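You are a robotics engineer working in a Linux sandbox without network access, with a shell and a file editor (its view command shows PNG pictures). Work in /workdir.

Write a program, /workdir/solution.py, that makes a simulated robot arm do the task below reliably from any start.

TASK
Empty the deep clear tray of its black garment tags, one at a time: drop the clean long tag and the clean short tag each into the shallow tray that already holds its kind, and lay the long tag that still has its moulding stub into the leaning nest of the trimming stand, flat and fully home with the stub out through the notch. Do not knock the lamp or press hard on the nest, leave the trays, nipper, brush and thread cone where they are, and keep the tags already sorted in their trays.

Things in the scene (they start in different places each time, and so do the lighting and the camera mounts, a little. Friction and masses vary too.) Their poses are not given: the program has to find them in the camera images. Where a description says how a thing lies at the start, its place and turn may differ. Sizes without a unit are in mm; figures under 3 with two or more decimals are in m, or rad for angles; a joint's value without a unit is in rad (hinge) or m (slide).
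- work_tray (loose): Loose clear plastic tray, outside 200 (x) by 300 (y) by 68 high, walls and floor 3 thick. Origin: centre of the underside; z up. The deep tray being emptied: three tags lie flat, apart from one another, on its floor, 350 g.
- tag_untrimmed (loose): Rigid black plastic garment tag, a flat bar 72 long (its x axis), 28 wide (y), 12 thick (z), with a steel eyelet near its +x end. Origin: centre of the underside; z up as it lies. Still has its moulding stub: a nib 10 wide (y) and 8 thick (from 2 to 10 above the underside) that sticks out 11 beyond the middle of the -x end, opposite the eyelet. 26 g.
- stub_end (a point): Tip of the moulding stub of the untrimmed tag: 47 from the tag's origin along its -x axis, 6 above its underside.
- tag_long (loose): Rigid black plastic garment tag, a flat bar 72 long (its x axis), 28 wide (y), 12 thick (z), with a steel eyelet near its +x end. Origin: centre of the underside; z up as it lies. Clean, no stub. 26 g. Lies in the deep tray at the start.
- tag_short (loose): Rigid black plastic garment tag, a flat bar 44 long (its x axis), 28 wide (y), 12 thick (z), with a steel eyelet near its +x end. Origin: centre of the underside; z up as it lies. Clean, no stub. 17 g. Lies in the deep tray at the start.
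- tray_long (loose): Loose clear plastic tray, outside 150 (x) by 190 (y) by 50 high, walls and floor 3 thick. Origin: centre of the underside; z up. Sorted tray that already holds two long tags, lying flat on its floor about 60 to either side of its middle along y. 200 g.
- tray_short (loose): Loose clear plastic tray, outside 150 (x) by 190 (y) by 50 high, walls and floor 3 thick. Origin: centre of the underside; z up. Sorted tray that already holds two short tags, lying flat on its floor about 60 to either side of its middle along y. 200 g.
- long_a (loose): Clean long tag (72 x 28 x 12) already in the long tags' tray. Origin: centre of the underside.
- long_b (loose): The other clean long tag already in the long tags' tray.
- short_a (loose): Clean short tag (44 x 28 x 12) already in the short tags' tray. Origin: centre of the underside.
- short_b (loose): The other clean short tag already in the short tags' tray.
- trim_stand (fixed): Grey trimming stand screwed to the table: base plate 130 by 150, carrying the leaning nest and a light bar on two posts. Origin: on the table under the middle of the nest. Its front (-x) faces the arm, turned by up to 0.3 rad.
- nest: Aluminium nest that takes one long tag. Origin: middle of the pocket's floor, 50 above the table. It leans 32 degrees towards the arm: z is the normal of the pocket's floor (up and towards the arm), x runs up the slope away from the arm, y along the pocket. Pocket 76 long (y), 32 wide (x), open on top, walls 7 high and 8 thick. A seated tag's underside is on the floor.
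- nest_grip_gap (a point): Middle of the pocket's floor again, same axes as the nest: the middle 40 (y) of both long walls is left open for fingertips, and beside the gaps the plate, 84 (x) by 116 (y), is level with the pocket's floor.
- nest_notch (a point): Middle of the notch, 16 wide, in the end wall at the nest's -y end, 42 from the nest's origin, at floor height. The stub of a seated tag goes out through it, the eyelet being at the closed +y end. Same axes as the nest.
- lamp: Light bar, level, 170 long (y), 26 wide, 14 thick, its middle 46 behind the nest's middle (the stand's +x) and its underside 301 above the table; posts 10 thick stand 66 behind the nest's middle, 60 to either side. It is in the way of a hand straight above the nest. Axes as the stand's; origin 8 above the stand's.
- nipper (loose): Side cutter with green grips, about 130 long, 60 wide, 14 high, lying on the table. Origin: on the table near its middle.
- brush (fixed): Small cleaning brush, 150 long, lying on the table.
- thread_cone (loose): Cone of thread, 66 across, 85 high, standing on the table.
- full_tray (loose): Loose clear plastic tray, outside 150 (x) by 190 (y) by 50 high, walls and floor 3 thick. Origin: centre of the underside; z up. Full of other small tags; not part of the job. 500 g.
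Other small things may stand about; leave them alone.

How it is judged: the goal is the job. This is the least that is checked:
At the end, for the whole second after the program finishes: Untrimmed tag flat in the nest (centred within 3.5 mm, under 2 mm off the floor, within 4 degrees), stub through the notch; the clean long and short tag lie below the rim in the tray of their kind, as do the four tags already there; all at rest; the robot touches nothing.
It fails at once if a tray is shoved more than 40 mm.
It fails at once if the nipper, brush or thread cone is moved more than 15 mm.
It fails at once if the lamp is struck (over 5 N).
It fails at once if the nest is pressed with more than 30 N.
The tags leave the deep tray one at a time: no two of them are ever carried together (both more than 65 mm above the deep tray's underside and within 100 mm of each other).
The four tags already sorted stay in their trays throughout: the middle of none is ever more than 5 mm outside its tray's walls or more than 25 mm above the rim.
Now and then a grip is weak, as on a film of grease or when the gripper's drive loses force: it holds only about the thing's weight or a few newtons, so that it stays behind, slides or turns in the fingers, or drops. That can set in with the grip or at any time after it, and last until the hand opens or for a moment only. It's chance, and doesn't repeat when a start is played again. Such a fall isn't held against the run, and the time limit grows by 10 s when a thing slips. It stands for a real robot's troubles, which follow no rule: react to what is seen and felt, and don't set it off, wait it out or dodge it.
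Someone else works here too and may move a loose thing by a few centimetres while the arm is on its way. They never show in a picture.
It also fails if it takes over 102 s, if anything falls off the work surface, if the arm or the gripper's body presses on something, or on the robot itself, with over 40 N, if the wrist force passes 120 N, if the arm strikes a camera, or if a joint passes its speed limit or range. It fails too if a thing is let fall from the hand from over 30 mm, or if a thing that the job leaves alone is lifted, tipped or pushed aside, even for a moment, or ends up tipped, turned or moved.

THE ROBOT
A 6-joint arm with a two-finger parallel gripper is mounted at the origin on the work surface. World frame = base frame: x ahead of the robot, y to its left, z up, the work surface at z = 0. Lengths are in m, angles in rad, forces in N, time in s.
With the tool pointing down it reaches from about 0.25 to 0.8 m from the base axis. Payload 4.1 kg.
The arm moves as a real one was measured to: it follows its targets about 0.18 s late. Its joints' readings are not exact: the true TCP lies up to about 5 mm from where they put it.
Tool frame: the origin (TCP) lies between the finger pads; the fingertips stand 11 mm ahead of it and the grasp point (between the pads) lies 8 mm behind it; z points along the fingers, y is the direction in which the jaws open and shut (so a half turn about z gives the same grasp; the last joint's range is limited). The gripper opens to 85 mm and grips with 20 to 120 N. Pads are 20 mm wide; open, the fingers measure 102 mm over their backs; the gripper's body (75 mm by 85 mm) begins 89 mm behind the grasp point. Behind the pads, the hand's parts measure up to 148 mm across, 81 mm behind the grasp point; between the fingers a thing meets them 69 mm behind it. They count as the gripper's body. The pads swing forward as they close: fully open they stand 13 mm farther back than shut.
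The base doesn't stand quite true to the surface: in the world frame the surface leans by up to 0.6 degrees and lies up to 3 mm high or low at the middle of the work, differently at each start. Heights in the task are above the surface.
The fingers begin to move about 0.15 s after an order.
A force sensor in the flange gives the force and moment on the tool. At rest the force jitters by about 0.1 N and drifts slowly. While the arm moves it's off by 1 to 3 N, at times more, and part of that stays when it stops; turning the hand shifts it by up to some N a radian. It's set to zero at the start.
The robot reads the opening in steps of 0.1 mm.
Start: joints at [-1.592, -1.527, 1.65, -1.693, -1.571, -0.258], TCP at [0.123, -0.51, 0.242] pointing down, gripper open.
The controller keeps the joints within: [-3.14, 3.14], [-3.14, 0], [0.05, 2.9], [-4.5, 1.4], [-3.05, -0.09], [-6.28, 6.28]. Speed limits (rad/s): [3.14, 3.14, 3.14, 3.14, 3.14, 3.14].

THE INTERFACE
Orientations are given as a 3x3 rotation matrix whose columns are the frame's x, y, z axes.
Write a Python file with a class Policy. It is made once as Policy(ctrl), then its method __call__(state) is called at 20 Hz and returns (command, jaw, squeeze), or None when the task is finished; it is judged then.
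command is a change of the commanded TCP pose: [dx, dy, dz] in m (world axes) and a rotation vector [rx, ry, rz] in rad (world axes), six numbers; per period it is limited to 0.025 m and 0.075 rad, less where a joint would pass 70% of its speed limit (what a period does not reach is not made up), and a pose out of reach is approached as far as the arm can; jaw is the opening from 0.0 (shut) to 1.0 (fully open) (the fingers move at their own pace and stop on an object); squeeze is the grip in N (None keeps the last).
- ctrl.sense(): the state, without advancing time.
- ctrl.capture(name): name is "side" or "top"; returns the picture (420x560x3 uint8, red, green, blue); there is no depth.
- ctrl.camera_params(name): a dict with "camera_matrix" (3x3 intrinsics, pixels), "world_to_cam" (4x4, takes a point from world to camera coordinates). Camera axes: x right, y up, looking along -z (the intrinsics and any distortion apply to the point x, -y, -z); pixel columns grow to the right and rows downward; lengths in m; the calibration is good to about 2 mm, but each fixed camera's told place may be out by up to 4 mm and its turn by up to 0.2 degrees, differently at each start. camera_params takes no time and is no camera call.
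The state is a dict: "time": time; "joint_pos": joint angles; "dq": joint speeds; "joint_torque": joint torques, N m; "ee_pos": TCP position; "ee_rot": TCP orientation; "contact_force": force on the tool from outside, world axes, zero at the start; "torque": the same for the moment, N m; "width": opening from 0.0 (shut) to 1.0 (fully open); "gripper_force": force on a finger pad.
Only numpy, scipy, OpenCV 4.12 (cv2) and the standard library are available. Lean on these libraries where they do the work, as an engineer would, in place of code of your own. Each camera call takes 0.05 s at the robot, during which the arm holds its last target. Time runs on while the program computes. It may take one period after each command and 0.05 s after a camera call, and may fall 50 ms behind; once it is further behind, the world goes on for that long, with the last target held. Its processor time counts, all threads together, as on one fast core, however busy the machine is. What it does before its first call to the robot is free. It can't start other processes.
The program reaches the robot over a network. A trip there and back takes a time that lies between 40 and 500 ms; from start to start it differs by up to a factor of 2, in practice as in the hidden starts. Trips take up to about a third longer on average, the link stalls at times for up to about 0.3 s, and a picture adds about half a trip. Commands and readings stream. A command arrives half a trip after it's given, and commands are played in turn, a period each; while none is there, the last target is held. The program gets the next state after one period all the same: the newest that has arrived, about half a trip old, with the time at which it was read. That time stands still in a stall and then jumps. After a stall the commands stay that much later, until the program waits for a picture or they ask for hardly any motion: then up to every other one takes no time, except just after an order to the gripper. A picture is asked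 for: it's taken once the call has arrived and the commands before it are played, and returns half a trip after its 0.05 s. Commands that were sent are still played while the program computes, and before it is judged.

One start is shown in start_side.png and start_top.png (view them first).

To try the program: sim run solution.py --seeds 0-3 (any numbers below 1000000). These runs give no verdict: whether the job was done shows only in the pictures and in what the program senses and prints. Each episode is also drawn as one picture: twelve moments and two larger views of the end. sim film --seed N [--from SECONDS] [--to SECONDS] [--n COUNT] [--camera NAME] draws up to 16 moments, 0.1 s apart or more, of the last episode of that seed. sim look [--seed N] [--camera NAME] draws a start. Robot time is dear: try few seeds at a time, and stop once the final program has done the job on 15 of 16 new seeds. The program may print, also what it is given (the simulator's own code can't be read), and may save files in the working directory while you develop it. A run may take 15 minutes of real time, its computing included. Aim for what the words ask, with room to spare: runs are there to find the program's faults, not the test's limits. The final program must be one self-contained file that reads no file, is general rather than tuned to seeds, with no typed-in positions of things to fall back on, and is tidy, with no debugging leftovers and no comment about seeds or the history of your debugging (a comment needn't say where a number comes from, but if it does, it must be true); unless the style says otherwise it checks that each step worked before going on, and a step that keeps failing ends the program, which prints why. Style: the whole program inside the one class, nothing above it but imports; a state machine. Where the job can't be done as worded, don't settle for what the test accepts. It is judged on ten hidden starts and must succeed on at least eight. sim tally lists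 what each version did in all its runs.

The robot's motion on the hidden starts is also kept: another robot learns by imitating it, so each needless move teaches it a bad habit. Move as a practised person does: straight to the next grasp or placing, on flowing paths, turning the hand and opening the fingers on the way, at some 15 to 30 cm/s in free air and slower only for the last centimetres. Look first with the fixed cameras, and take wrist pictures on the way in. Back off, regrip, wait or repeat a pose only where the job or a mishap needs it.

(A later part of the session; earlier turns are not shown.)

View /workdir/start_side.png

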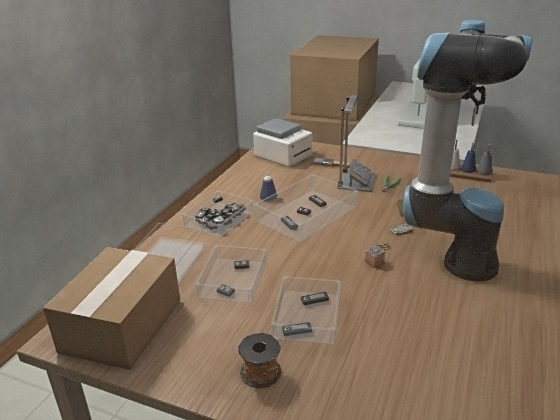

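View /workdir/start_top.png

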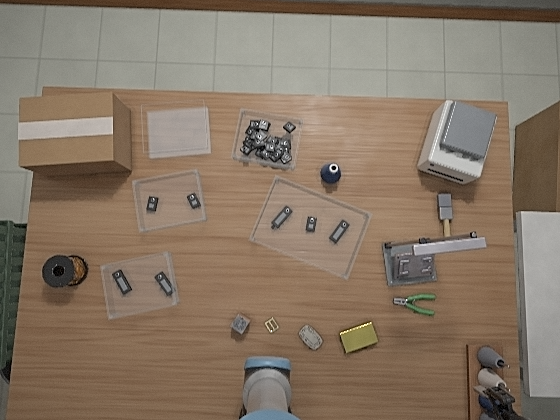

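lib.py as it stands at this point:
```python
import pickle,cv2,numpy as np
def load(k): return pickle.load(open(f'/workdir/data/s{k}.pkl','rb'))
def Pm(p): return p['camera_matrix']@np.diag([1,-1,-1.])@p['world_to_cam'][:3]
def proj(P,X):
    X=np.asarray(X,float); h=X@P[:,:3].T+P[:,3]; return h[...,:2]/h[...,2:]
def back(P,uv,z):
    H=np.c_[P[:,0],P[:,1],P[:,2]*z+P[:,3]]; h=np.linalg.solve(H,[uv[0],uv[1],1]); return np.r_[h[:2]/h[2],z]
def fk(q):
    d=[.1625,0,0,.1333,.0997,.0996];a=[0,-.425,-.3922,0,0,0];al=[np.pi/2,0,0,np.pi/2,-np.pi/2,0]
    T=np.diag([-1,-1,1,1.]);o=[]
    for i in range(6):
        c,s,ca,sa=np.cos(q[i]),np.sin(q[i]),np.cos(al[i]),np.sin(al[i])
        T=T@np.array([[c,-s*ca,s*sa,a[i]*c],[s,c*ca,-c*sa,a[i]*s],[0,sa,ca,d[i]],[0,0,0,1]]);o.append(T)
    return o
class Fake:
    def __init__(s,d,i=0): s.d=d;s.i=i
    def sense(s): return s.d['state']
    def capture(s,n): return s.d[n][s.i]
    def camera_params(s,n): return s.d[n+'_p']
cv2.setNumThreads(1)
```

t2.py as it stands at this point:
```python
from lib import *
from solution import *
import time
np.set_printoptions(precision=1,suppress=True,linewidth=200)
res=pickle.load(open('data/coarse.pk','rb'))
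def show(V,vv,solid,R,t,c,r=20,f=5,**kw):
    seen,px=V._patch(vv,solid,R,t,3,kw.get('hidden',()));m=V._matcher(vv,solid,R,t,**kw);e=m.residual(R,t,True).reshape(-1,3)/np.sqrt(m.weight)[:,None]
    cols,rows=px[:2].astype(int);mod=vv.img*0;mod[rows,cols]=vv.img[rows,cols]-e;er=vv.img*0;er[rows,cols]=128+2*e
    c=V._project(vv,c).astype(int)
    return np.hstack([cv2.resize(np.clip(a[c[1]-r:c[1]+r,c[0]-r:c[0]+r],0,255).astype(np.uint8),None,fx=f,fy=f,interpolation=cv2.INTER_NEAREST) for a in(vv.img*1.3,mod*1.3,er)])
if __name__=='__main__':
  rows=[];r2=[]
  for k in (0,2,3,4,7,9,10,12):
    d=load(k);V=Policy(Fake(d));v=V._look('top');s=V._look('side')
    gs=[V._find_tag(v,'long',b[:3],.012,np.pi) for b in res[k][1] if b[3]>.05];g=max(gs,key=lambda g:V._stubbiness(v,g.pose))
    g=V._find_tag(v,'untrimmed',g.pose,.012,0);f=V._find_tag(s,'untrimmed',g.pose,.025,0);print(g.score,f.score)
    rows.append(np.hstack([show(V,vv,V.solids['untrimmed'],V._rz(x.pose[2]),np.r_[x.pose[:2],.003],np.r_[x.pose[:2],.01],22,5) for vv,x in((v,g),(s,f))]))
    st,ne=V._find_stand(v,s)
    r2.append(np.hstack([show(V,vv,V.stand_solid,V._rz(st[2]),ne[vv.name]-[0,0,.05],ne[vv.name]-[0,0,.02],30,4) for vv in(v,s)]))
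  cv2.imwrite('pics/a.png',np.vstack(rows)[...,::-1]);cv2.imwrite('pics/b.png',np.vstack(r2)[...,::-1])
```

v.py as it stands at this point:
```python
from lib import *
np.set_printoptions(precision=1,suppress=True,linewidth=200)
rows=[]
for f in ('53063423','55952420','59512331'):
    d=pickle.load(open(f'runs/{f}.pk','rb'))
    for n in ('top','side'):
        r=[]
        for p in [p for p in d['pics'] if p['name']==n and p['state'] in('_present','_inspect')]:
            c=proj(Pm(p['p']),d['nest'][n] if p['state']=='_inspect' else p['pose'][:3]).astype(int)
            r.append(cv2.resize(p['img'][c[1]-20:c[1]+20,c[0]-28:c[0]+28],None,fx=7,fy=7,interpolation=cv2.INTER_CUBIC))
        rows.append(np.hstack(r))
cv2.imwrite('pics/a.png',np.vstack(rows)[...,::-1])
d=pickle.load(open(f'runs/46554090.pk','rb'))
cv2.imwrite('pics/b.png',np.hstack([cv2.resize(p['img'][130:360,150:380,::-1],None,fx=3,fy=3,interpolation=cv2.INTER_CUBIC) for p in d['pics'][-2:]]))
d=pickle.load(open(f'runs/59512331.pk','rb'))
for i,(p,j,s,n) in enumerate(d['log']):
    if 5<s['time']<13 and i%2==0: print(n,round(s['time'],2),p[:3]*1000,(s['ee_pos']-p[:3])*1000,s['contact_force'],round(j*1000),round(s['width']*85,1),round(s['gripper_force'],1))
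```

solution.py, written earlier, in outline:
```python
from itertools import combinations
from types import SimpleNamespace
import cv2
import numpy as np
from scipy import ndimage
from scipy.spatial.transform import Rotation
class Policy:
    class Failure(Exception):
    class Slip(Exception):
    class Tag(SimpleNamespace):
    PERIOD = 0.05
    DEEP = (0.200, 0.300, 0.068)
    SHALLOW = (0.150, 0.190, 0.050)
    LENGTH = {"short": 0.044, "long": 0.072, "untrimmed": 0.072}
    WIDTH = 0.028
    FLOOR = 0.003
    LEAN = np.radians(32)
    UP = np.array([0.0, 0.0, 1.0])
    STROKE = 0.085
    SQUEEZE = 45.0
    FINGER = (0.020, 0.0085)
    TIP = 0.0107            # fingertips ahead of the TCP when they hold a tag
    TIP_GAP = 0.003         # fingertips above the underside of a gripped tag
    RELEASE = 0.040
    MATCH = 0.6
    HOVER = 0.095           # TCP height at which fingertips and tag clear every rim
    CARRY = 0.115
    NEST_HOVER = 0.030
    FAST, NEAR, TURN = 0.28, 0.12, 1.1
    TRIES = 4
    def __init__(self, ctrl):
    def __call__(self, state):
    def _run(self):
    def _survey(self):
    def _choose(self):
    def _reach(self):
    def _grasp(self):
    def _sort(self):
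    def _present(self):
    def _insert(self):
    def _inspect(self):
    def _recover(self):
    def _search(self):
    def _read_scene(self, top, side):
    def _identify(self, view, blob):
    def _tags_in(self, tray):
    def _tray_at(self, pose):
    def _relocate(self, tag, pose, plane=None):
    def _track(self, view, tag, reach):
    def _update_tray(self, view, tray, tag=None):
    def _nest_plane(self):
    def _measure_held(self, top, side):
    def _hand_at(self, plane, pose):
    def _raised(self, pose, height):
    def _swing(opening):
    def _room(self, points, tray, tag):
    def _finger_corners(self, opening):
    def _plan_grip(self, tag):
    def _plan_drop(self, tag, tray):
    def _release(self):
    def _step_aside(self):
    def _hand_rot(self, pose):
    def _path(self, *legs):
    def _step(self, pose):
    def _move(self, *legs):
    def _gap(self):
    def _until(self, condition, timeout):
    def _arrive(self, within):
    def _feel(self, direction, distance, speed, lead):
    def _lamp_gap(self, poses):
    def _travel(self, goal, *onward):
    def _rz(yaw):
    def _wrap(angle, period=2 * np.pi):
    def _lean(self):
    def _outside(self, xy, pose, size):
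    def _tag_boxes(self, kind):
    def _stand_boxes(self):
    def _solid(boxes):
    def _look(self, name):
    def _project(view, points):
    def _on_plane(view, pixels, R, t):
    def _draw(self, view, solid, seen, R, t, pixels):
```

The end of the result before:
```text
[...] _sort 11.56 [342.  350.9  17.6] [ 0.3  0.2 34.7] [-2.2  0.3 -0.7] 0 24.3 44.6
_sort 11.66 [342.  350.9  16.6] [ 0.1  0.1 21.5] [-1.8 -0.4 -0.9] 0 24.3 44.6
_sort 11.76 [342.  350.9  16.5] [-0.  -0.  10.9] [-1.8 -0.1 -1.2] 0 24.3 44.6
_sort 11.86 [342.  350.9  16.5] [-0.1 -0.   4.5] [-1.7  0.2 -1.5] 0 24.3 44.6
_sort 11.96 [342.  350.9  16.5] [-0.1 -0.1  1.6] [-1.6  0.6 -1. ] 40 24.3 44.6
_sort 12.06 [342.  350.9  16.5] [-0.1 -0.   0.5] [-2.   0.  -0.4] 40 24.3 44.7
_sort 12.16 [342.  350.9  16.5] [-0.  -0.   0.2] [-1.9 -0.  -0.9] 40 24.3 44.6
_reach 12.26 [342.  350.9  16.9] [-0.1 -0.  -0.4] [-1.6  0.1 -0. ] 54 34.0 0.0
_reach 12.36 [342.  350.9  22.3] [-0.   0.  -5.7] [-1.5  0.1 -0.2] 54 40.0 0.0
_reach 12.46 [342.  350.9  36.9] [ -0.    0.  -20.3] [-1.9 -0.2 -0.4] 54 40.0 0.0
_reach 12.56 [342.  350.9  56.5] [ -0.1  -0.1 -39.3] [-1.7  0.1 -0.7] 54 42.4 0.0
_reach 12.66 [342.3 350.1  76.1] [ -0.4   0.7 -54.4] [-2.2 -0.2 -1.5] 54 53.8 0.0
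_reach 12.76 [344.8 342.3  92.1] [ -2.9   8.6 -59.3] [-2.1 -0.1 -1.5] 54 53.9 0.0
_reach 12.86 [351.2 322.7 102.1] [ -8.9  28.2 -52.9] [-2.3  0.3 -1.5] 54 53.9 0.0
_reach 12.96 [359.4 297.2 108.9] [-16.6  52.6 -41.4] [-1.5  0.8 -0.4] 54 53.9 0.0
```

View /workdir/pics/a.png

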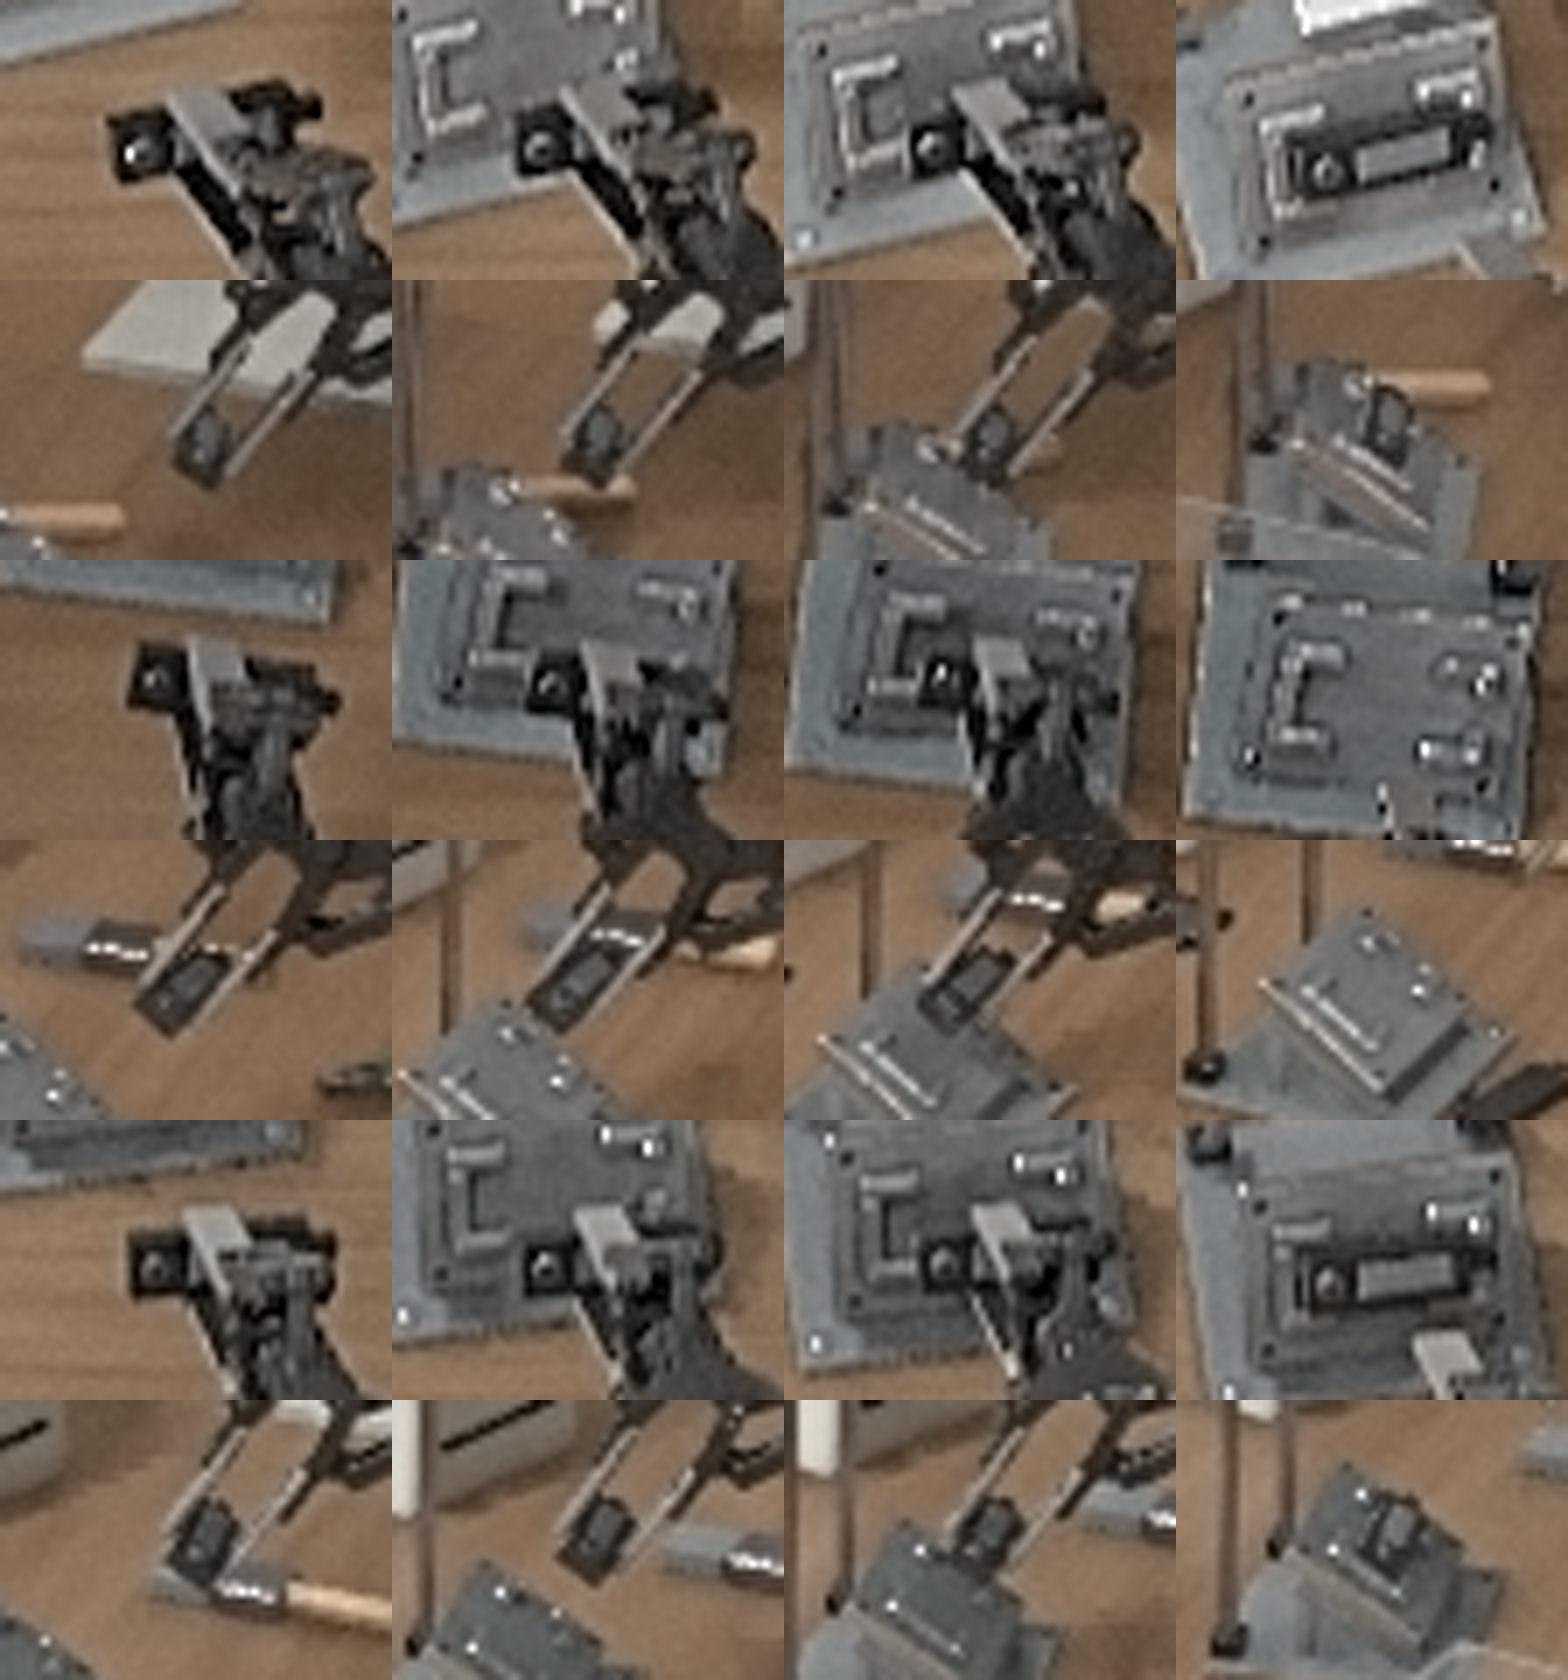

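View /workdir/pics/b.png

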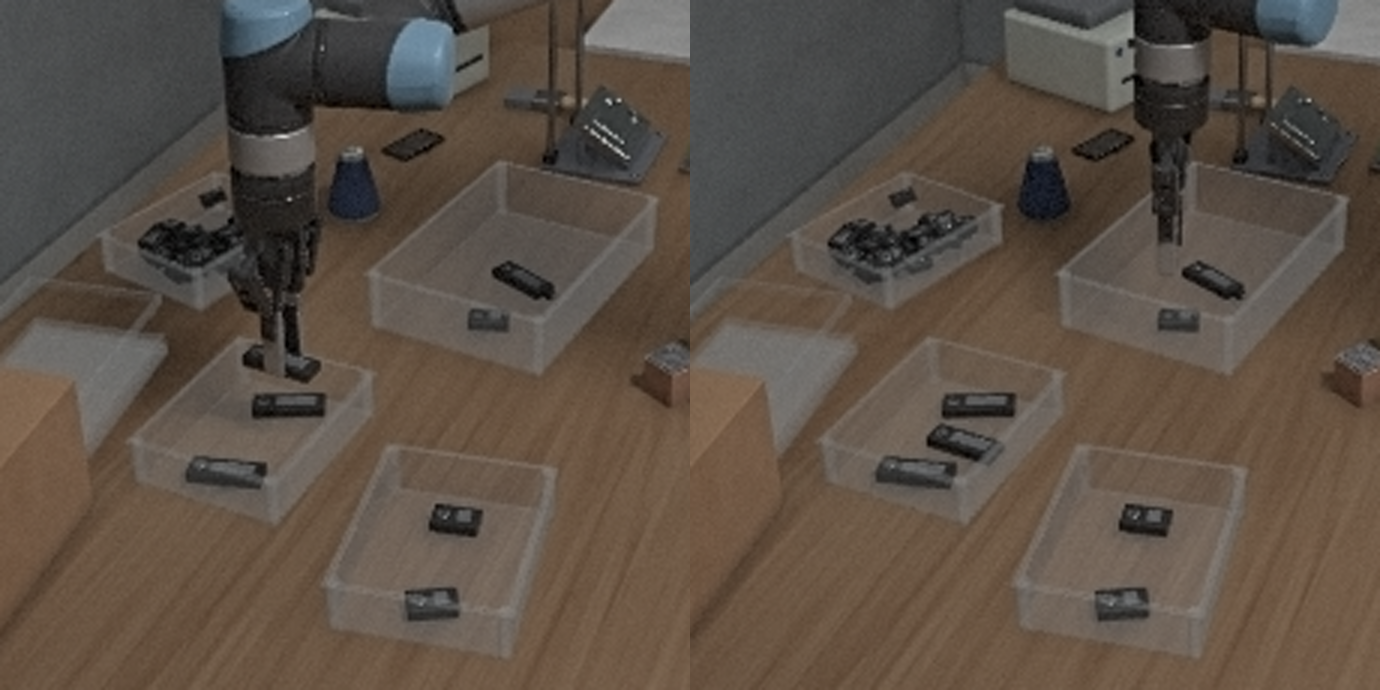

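```bash
cd /workdir; cat > off.py <<'E'
from lib import *
from solution import *
from t2 import show
np.set_printoptions(precision=1,suppress=True,linewidth=200)
class F2:
    def __init__(s,d): s.d=d;s.cur=None
    def sense(s): return s.d['log'][0][2]
    def capture(s,n): return s.cur['img']
    def camera_params(s,n): return s.cur['p']
def setup(f,scene=False):
    d=pickle.load(open(f'runs/{f}.pk' if '/' not in f else f,'rb'));c=F2(d);V=Policy(c)
    def look(p): c.cur=p;return V._look(p['name'])
    V.empty={p['name']:look(p) for p in d['pics'][:2]};V.stand=d['stand'];V.nest_seen=d['nest']
    if scene: V._read_scene(V.empty['top'],V.empty['side'])
    return d,V,look
E
cat > v.py <<'E'
from off import *
rows=[]
for f in ('53063423','55952420','59512331'):
    d,V,look=setup(f);R=V._nest_plane()[0];held=R@V._rz(np.pi/2);ps=[p for p in d['pics'] if p['state']=='_present']
    for p2 in (ps[:2],ps[4:]):
      r=[]
      for p in p2:
        v=look(p);t=p['st']['ee_pos']-R[:,2]*.0137-V.nest_seen['top']+V.nest_seen[v.name];hid=V.knuckles.faces@held.T+t
        s=V._fit_shift(v,V.held_solid,held,t,4,hid,V.empty[v.name]);print(f,v.name,R.T@(s-t)*1000)
        r.append(show(V,v,V.held_solid,held,s,s+R[:,2]*.02,20,7,hidden=hid+s-t,empty=V.empty[v.name]))
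      rows.append(np.hstack(r))
    if f!='x':
      L=[l for l in d['log'] if l[3]=='_insert'];f0=L[25][2]
      for p,j,s,n in L[25:130:4]: print(round(s['time'],2),R.T@(s['ee_pos']-d['notes']['nominal'][:3])*1000,R.T@(s['contact_force']-f0['contact_force']),R.T@(s['torque']-f0['torque'])*100,round(s['width']*85,1),round(s['gripper_force'],1))
cv2.imwrite('pics/a.png',np.vstack(rows)[...,::-1])
E
python3 v.py
```

View /workdir/pics/a.png

```text
53063423 top [ 4.2 -3.3 -1.9]
53063423 side [-4.4  4.6 -9.6]
53063423 top [ 3.8 -4.6 -0.8]
53063423 side [ 0.3  0.1 -0.5]
30.15 [-0.3  5.9 15.4] [0. 0. 0.] [0. 0. 0.] 26.2 21.9
30.44 [-0.2  5.9 15.4] [0.3 0.2 0. ] [-0.9  0.8  0.9] 26.2 21.9
30.64 [-0.3  5.9 14.9] [ 0.1  0.2 -0.2] [-0.4  1.   0.3] 26.2 21.9
30.84 [-0.3  5.9 14. ] [ 0.5  0.2 -0. ] [-1. -0.  0.] 26.2 21.9
31.04 [-0.3  5.9 13.3] [ 0.1 -0.2 -0.2] [-2.3 -0.3  0.7] 26.2 21.9
31.24 [-0.3  5.9 12.5] [ 0.3  0.1 -0.5] [-2.1  0.2  0.1] 26.2 21.9
31.44 [-0.3  5.9 11.8] [ 0.4 -0.1 -0.2] [-2.8 -1.   1.4] 26.2 21.9
31.64 [-0.3  5.9 11. ] [-0.1  0.  -0.1] [-1.8  1.   1.1] 26.2 21.9
31.84 [-0.3  5.9 10.2] [ 0.   0.1 -0.2] [-2.9 -0.9  0.2] 26.2 21.9
32.04 [-0.2  5.9  9.5] [ 0.4  0.2 -0.6] [-1.5 -0.5 -0.1] 26.2 21.9
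32.24 [-0.3  5.9  8.7] [ 0.1  0.1 -0.4] [-1.8  1.1  0.4] 26.2 21.9
32.44 [-0.3  5.9  7.9] [ 0.1  0.1 -0.2] [-2.2  0.2  0.9] 26.2 21.9
32.64 [-0.3  5.9  7.2] [ 0.1 -0.4  0.2] [-3.   0.3 -0.1] 26.2 21.9
32.84 [-0.3  5.9  6.4] [ 0.   0.1 -0. ] [-0.5  2.8  1. ] 26.2 21.9
33.04 [-0.3  5.9  5.7] [-0.1  0.   0.1] [-0.5  1.6  1.2] 26.2 21.9
33.24 [-0.3  5.9  4.9] [ 0.4  0.1 -0.2] [-1.2  1.   0.1] 26.2 21.9
33.44 [-0.3  5.9  4.1] [ 0.5  0.2 -0. ] [-1.8  0.6  0.1] 26.2 21.9
33.64 [-0.3  5.9  3.3] [ 0.2  0.2 -0.5] [-1.2  0.8  0.7] 26.2 21.9
33.84 [-0.3  5.9  2.6] [ 0.3 -0.1 -0.4] [-1.2 -0.4 -0.1] 26.2 21.9
34.04 [-0.3  5.9  1.8] [ 0.3 -0.2 -0.2] [-2.2  0.5 -0.2] 26.2 21.9
34.24 [-0.3  5.9  1.1] [ 0.3 -0.  -0.2] [-1.5  1.3  1. ] 26.2 21.9
34.44 [-0.3  5.9  0.3] [ 0.2 -0.5 -0.1] [-4.2  1.5  0.2] 26.2 21.9
34.64 [-0.3  5.8 -0.4] [-0.1  0.2  2.5] [ 8.2 13.8  0.2] 26.2 22.3
34.84 [-0.3  5.7 -1.1] [-0.3  0.1  2.6] [ 0.7 15.6 -0.2] 26.2 22.7
35.04 [-0.3  5.8 -1.5] [-0.   0.2  2.3] [-1.5 14.7 -0.8] 26.2 22.9
35.24 [-0.2  5.8 -1.5] [-0.3  0.   2.7] [ 2.3 16.1  0.2] 26.2 22.9
35.44 [-0.3  5.8 -1.5] [-0.4  0.1  2.5] [ 1.7 17.8  0.1] 26.2 22.9
55952420 top [ 5.9 -6.7 -1.8]
55952420 side [ 3.9  0.4 -0.2]
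55952420 top [ 5.7 -7.2 -1.3]
55952420 side [4.7 0.3 0.2]
30.0 [-4.8  7.6 16.3] [0. 0. 0.] [0. 0. 0.] 24.5 44.6
30.2 [-4.8  7.6 16.3] [ 0.2 -0.2 -0.3] [-0.1 -0.7  0.3] 24.5 44.6
30.4 [-4.8  7.6 15.8] [ 0.2 -0.3 -0.5] [ 0.2 -0.4 -0.9] 24.5 44.6
30.6 [-4.8  7.6 14.9] [ 0.1  0.1 -0.6] [ 0.9 -0.6  0.3] 24.5 44.6
30.8 [-4.8  7.6 14. ] [ 0.2 -0.  -0.4] [ 0.   0.6 -0.2] 24.5 44.6
31.0 [-4.8  7.6 13.1] [ 0.4 -0.1 -0.4] [-0.5  0.5  0.5] 24.5 44.6
31.2 [-4.8  7.6 12.2] [ 0.1 -0.1 -0.6] [0.9 0.1 0.8] 24.5 44.6
31.4 [-4.8  7.6 11.3] [ 0.1  0.4 -1. ] [0.2 0.1 2.2] 24.5 44.6
31.6 [-4.8  7.6 10.4] [ 0.3  0.1 -0.9] [0.5 0.9 0.2] 24.5 44.6
31.8 [-4.8  7.6  9.6] [ 0.3  0.3 -0.6] [0.3 0.2 0.2] 24.5 44.6
32.0 [-4.8  7.6  8.7] [-0.2  0.2 -0.2] [ 0.3 -0.1  0.5] 24.5 44.6
32.2 [-4.8  7.6  7.8] [-0.2  0.4 -0.4] [-0.3 -0.  -0.2] 24.5 44.6
32.4 [-4.8  7.6  6.9] [-0.2  0.1 -0.7] [-0.3  0.6  0.5] 24.5 44.6
32.6 [-4.8  7.6  6. ] [-0.1 -0.  -0.1] [-0.3  0.1  0.3] 24.5 44.6
32.8 [-4.8  7.6  5.1] [-0.1  0.1  0.1] [1.1 0.1 0.4] 24.5 44.6
33.0 [-4.8  7.6  4.2] [ 0.3  0.2 -0.3] [-0.3 -0.7 -0.6] 24.5 44.6
33.2 [-4.7  7.5  3.5] [-1.8  0.4  7.3] [26.5 51.7  5.8] 24.5 45.2
33.4 [-4.4  7.4  2.9] [-2.6  0.5 13.1] [52.8 69.5  4.7] 24.5 45.7
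33.6 [-4.4  7.4  2.9] [-3.   1.1 14.3] [60.1 83.7  7. ] 24.5 45.8
33.8 [-4.4  7.4  2.8] [-2.8  0.8 14.4] [61.5 85.1  6.8] 24.5 45.8
34.0 [-4.4  7.4  2.8] [-3.2  0.7 14.3] [60.8 86.1  6.9] 24.5 45.8
34.2 [-4.4  7.3  3.3] [-0.6  0.3  7.6] [28.3 12.9  0.9] 24.5 45.3
34.4 [-4.8  7.6  4.7] [ 0.2  0.5 -0.7] [0.2 1.2 0.4] 24.5 44.6
34.6 [-4.8  7.6  5.3] [ 0.1  0.2 -1. ] [0.5 1.3 0.9] 24.5 44.6
34.8 [-4.8  7.6  5.3] [ 0.1  0.2 -0.9] [-0.2  1.3  0.7] 24.5 44.6
35.0 [-4.8  7.6  5.3] [-0.1  0.  -0.4] [-0.8 -0.1  0.4] 24.5 44.6
35.2 [-5.1  7.6  5.3] [-0.   0.3 -0.8] [-1.   1.3  0.2] 24.5 44.6
59512331 top [ 1.7 -7.   0.7]
59512331 side [-0.  -3.6  7.5]
59512331 top [ 1.1 -7.3  1. ]
59512331 side [ 0.1 -3.5  6.7]
30.97 [-1.1  7.   7.4] [0. 0. 0.] [0. 0. 0.] 27.2 9.4
31.17 [-1.   7.   7.4] [-0.2 -0.2  0.1] [-2.3 -0.9  0.1] 27.2 9.4
31.37 [-1.1  7.   7.3] [-0.5  0.  -0.1] [-1.  -0.5 -0. ] 27.2 9.4
31.57 [-1.   7.   6.6] [-0.1 -0.2 -0.1] [-0.2 -1.4 -0.4] 27.2 9.4
31.77 [-1.   7.   5.6] [-0.  -0.6 -0.1] [-1.9 -0.5  0.2] 27.2 9.4
31.97 [-1.   7.   4.7] [-0.3 -0.2 -0.6] [-1.1 -0.  -0. ] 27.2 9.4
32.17 [-1.   7.   3.7] [-0.3 -0.3 -0.4] [-1.  -0.1  0. ] 27.2 9.4
32.37 [-1.1  7.   2.8] [-0.8 -0.5 -0.4] [-1.   0.4  1.9] 27.2 9.4
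32.57 [-1.1  7.   1.9] [-0.7 -0.4 -0.1] [-0.8  0.7  0.8] 27.2 9.4
32.77 [-1.1  7.   0.9] [-0.3 -0.2 -0.1] [-1.6  0.7  0.6] 27.2 9.4
32.97 [-1.  7.  0.] [-0.1 -0.3 -0.4] [-1.3 -1.   0.1] 27.2 9.4
33.17 [-1.   7.  -0.9] [-0.1  0.3 -0.2] [-0.6 -0.9 -0.3] 27.2 9.4
33.37 [-1.   7.  -1.9] [ 0.  -0.2 -0.3] [-1.2 -0.9  0.5] 27.2 9.4
33.57 [-1.   7.  -2.8] [-0.1 -0.5 -0.4] [-0.9  0.2  0.4] 27.2 9.4
33.77 [-1.   7.  -3.8] [-0.5 -0.2 -0.4] [-1.4  0.9  0.9] 27.2 9.4
33.97 [-1.   7.  -4.7] [-0.3 -0.1 -0.5] [-1.5 -0.3 -0.1] 27.2 9.4
34.17 [-1.1  7.  -5.6] [-0.4 -0.1 -0.3] [-1.6 -0.3 -0.3] 27.2 9.4
34.37 [-1.   7.  -6.5] [-0.3  0.   0.6] [-0.8  6.  -0.1] 27.2 9.6
34.57 [-1.   7.  -7.5] [-0.5 -0.   0.4] [-1.3  5.6  0.5] 27.2 9.8
34.77 [-1.   7.  -8.4] [-0.7 -0.   0.5] [-1.6  5.2  0.5] 27.2 10.0
34.97 [-0.5  6.6 -8.8] [-0.8  0.1 12.8] [10.7 -7.1  0.2] 27.5 12.1
35.17 [-0.1  6.2 -9. ] [-1.3  0.1 18. ] [ 14.3 -12.3   1.1] 27.8 11.9
35.37 [-0.   6.1 -9. ] [-0.7 -0.1 18.9] [ 14.5 -12.1   1.2] 27.8 12.1
35.57 [ 0.   6.1 -9. ] [-0.9  0.1 18.9] [ 15.  -12.2   1.4] 27.8 12.1
35.77 [-0.   6.2 -9. ] [-0.9 -0.2 17.7] [  2.7 -19.1   0.5] 27.8 11.5
35.97 [-0.8  6.8 -8.5] [-0.9 -0.3 -0.4] [-1.2  0.4  0.1] 27.8 1.9
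36.17 [-1.   7.  -7.4] [-0.8 -0.  -0.6] [-2.  -0.3  0.4] 27.2 9.4
```

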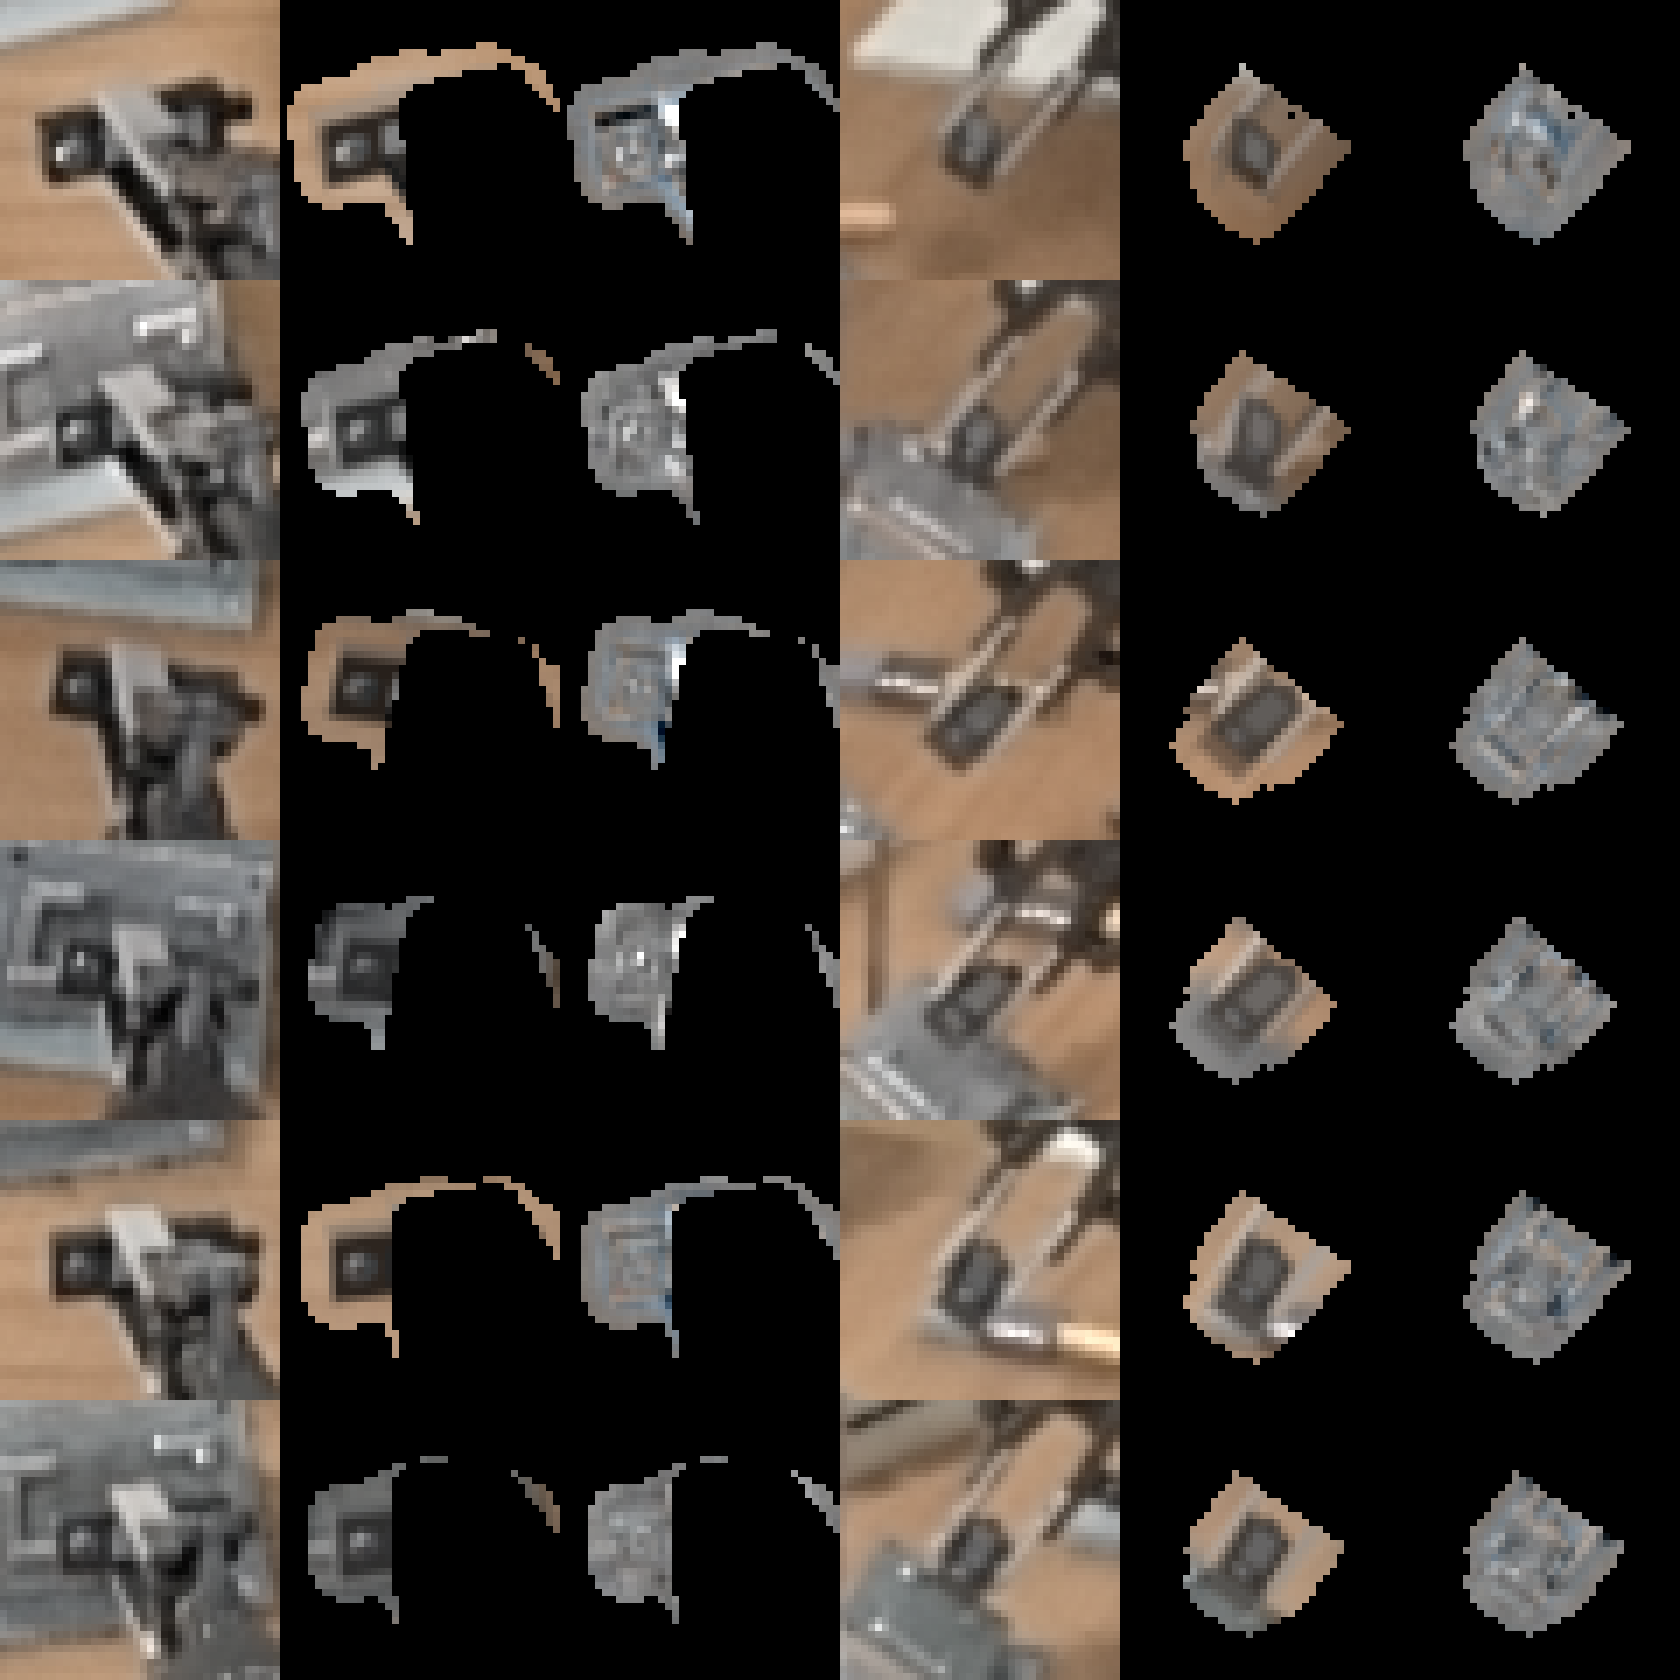

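```bash
cd /workdir; cat > v.py <<'E'
from off import *
for f in ('53063423','55952420','59512331','46554090'):
    d,V,look=setup(f);R=V._nest_plane()[0];last=-9;o=[]
    for p,j,s,n in d['log']:
        if j==0 and abs(s['gripper_force']-last)>3: last=s['gripper_force'];o.append('%s %.2f f%.0f w%.1f z%.0f'%(n,s['time'],last,s['width']*85,s['ee_pos'][2]*1000))
    print(f,' | '.join(o))
    L=[l[2] for l in d['log'] if l[3]=='_insert']
    if L:
        F=np.array([R.T@s['contact_force'] for s in L]);T=np.array([R.T@s['torque'] for s in L]);P=np.array([R.T@(s['ee_pos']-d['notes']['nominal'][:3]) for s in L])
        F-=np.median(F,0);T-=np.median(T,0)
        for i in range(130,len(L),3):
            if np.abs(F[i]).max()>1.5: print('   ',i,P[i]*1000,F[i],T[i]*100)
E
python3 v.py
```

View /workdir/pics/film_22_2.png

```text
53063423 _grasp 7.72 f0 w53.9 z14 | _grasp 8.17 f10 w27.0 z17 | _sort 8.22 f46 w24.2 z17 | _grasp 15.01 f0 w53.9 z19 | _grasp 15.46 f10 w27.0 z17 | _sort 15.51 f46 w24.3 z17 | _grasp 22.49 f0 w53.9 z19 | _grasp 22.94 f10 w27.0 z17 | _present 22.99 f46 w24.2 z17 | _present 23.24 f18 w26.5 z17 | _present 23.54 f22 w26.2 z43
    130 [-0.3  5.8 -1.5] [-0.3 -0.   2.4] [ 3.2 15.9 -0.9]
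    172 [-3.1  5.9  1.3] [ 2.  -0.4 -0.2] [  5.8 -46.7   5.6]
    175 [-3.3  6.   1.3] [3.1 0.1 0.2] [ 17.7 -92.3  10.9]
    178 [-3.5  6.   1.4] [5.  0.4 0. ] [  25.  -136.9   13.4]
    181 [-3.6  6.   1.4] [5.1 0.8 0. ] [  26.1 -151.4   14.1]
    211 [0.7 5.9 1.2] [-2.9 -0.2  0.2] [-3.6 82.8  7. ]
    214 [0.9 5.8 1.2] [-4.6 -0.1  0.1] [ -5.3 140.1  11.2]
    217 [1.  5.9 1.1] [-5.3  0.2  0.3] [ -6.6 162.5  12.7]
    253 [-1.2  3.8  1.2] [0.  2.4 0.1] [61.7 -2.5  1.2]
    256 [-1.3  3.4  1.2] [-0.2  2.5  0.1] [60.2 -1.   1.5]
    259 [-1.3  2.9  1.2] [ 0.   1.9 -0.1] [59.2  1.   1.7]
    262 [-1.3  2.6  1.1] [-0.1  2.2 -0.5] [61.6  1.3  1.2]
    265 [-1.3  2.2  1.1] [ 0.   2.2 -0.4] [61.1  1.4  2. ]
    268 [-1.3  1.7  1.2] [-0.   2.2  0. ] [61.5  3.1  1.3]
    271 [-1.3  1.4  1.1] [-0.1  2.2  0.1] [60.6  2.   2.1]
    274 [-1.3  1.   1.2] [ 0.1  2.3 -0. ] [61.1  1.4  1.1]
    277 [-1.3  0.6  1.2] [0.3 2.3 0.2] [61.5  2.7  1.6]
    280 [-1.3  0.3  1.2] [ 0.1  2.4 -0. ] [61.1  2.4  1.6]
    283 [-1.3  0.1  1.2] [0.1 2.5 0.1] [60.7  2.9  0.6]
    286 [-1.3  0.1  1.2] [-0.   2.   0.1] [57.5  1.5  1.3]
    295 [-1.2  4.8  1.4] [-0.4 -1.9  0.5] [-58.8   4.8   1.6]
    298 [-1.2  5.5  1.4] [-0.4 -1.9  0.4] [-58.9   1.6   2.5]
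    301 [-1.3  5.6  1.4] [-0.  -2.3  0.2] [-58.8   0.1   1.8]
    304 [-1.3  5.7  1.4] [-0.  -2.2 -0.1] [-57.8   0.3   1.7]
    307 [-1.2  5.6  1.4] [-0.2 -2.1  0. ] [-58.6   1.    2.2]
    310 [-1.2  5.6  1.4] [-0.1 -2.4  0.2] [-60.1   0.8   2.5]
    313 [-1.2  5.7  1.4] [-0.2 -2.1  0.1] [-59.6   1.    1.9]
    316 [-1.3  5.7  1.4] [-0.2 -2.4  0. ] [-62.4  -0.6   1.5]
    319 [-1.2  6.1  1.4] [-0.  -2.3 -0.1] [-61.7  -1.6   2.9]
    322 [-1.2  6.5  1.4] [-0.2 -2.7 -0.2] [-61.6  -1.3   2. ]
    325 [-1.2  6.8  1.4] [-0.2 -2.8  0.1] [-61.9  -3.2   2.1]
    328 [-1.2  7.2  1.4] [-0.3 -2.5 -0. ] [-61.4  -2.1   2.1]
    331 [-1.2  7.6  1.5] [-0.2 -2.8 -0.2] [-62.4  -1.7   1.3]
    334 [-1.2  8.   1.4] [-0.4 -2.6  0.3] [-61.4  -3.    2. ]
    337 [-1.2  8.3  1.4] [-0.1 -2.4  0.4] [-60.9  -4.7   1.3]
    340 [-1.2  8.7  1.5] [-0.2 -2.1  0.2] [-62.9  -2.5   0.6]
    343 [-1.2  9.1  1.4] [-0.1 -2.1  0.2] [-63.9  -2.1   0.9]
    346 [-1.2  9.4  1.4] [-0.1 -2.3 -0.1] [-61.6  -1.9   0.8]
    349 [-1.2  9.8  1.4] [-0.2 -2.2  0.2] [-61.7   0.3   3.1]
    352 [-1.3 10.2  1.4] [-0.1 -2.3  0.1] [-64.   -0.6   1.9]
    355 [-1.2 10.6  1.4] [-0.4 -2.7  0.2] [-63.8  -0.8   2.5]
    358 [-1.2 11.   1.4] [ 0.1 -2.4  0.3] [-61.9  -1.7   2.5]
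    361 [-1.2 11.3  1.4] [ 0.1 -2.2 -0. ] [-62.8  -2.5   1.8]
    364 [-1.2 11.5  1.4] [ 0.2 -1.9 -0.2] [-61.6  -2.4   2.3]
    367 [-1.2 11.6  1.4] [ 0.  -2.1  0.1] [-59.   -1.7   1.5]
    370 [-1.2 11.6  1.4] [ 0.  -2.2 -0.1] [-61.2  -1.8   1.9]
    379 [-1.3  7.4  0.5] [ 0.5  2.1 -0.2] [58.3 -1.3  0.6]
    382 [-1.3  6.5  0.2] [ 0.2  1.8 -0.5] [53.8  0.5  1.1]
    385 [-1.3  6.2  0.2] [-0.   1.9  0.4] [54.4  2.3  1.4]
    388 [-1.3  6.1  0.2] [-0.2  2.   0.2] [55.8  2.9  1.2]
55952420 _grasp 7.95 f0 w53.9 z10 | _sort 8.45 f37 w25.1 z14 | _sort 8.50 f45 w24.3 z14 | _grasp 15.08 f0 w53.9 z17 | _sort 15.58 f38 w25.1 z14 | _sort 15.63 f45 w24.5 z14 | _grasp 21.86 f0 w53.9 z17 | _present 22.36 f38 w25.1 z14 | _present 22.41 f45 w24.5 z14
59512331 _grasp 7.97 f0 w53.9 z7 | _sort 8.47 f45 w24.3 z11 | _grasp 15.45 f0 w53.9 z13 | _sort 15.95 f45 w24.3 z11 | _grasp 22.63 f0 w53.9 z13 | _present 23.13 f46 w24.3 z11 | _present 25.18 f29 w25.9 z121 | _present 25.23 f5 w27.5 z122 | _present 25.33 f9 w27.2 z123 | _insert 34.87 f14 w27.2 z54 | _insert 35.82 f9 w27.8 z54 | _insert 35.92 f4 w27.8 z54 | _insert 36.12 f9 w27.2 z55
    151 [-2.2  7.1 -7. ] [ 2.2  0.3 -0.2] [  9.3 -54.7   6.6]
    154 [-2.5  7.1 -7. ] [3.3 0.6 0.1] [ 13.3 -92.3  10.5]
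    157 [-2.7  7.  -6.9] [ 4.1  0.4 -0.1] [  14.8 -115.4   14.1]
    160 [-2.4  7.  -7. ] [ 2.6 -0.3 -0.1] [  0.  -67.9   8.3]
    193 [ 0.8  7.  -7.2] [-3.1  0.1  0.3] [-8.8 98.6  9. ]
    196 [ 1.   7.  -7.3] [-4.4 -0.2  0.1] [-10.6 132.3  11.4]
    199 [ 1.   7.  -7.3] [-4.2 -0.2  0.3] [-12.  131.   11.7]
    322 [-0.7 12.2 -7. ] [ 0.2 -2.6 -0.2] [-76.8  -5.8   3.8]
    325 [-0.7 12.3 -6.9] [-0.2 -4.6 -0.7] [-138.1   -1.7    7.6]
    328 [-0.7 12.3 -6.9] [-0.1 -4.9 -0.3] [-144.7   -1.3    8.6]
46554090 _grasp 6.89 f0 w53.9 z11 | _sort 7.34 f37 w24.9 z15 | _sort 7.39 f46 w24.3 z15
```

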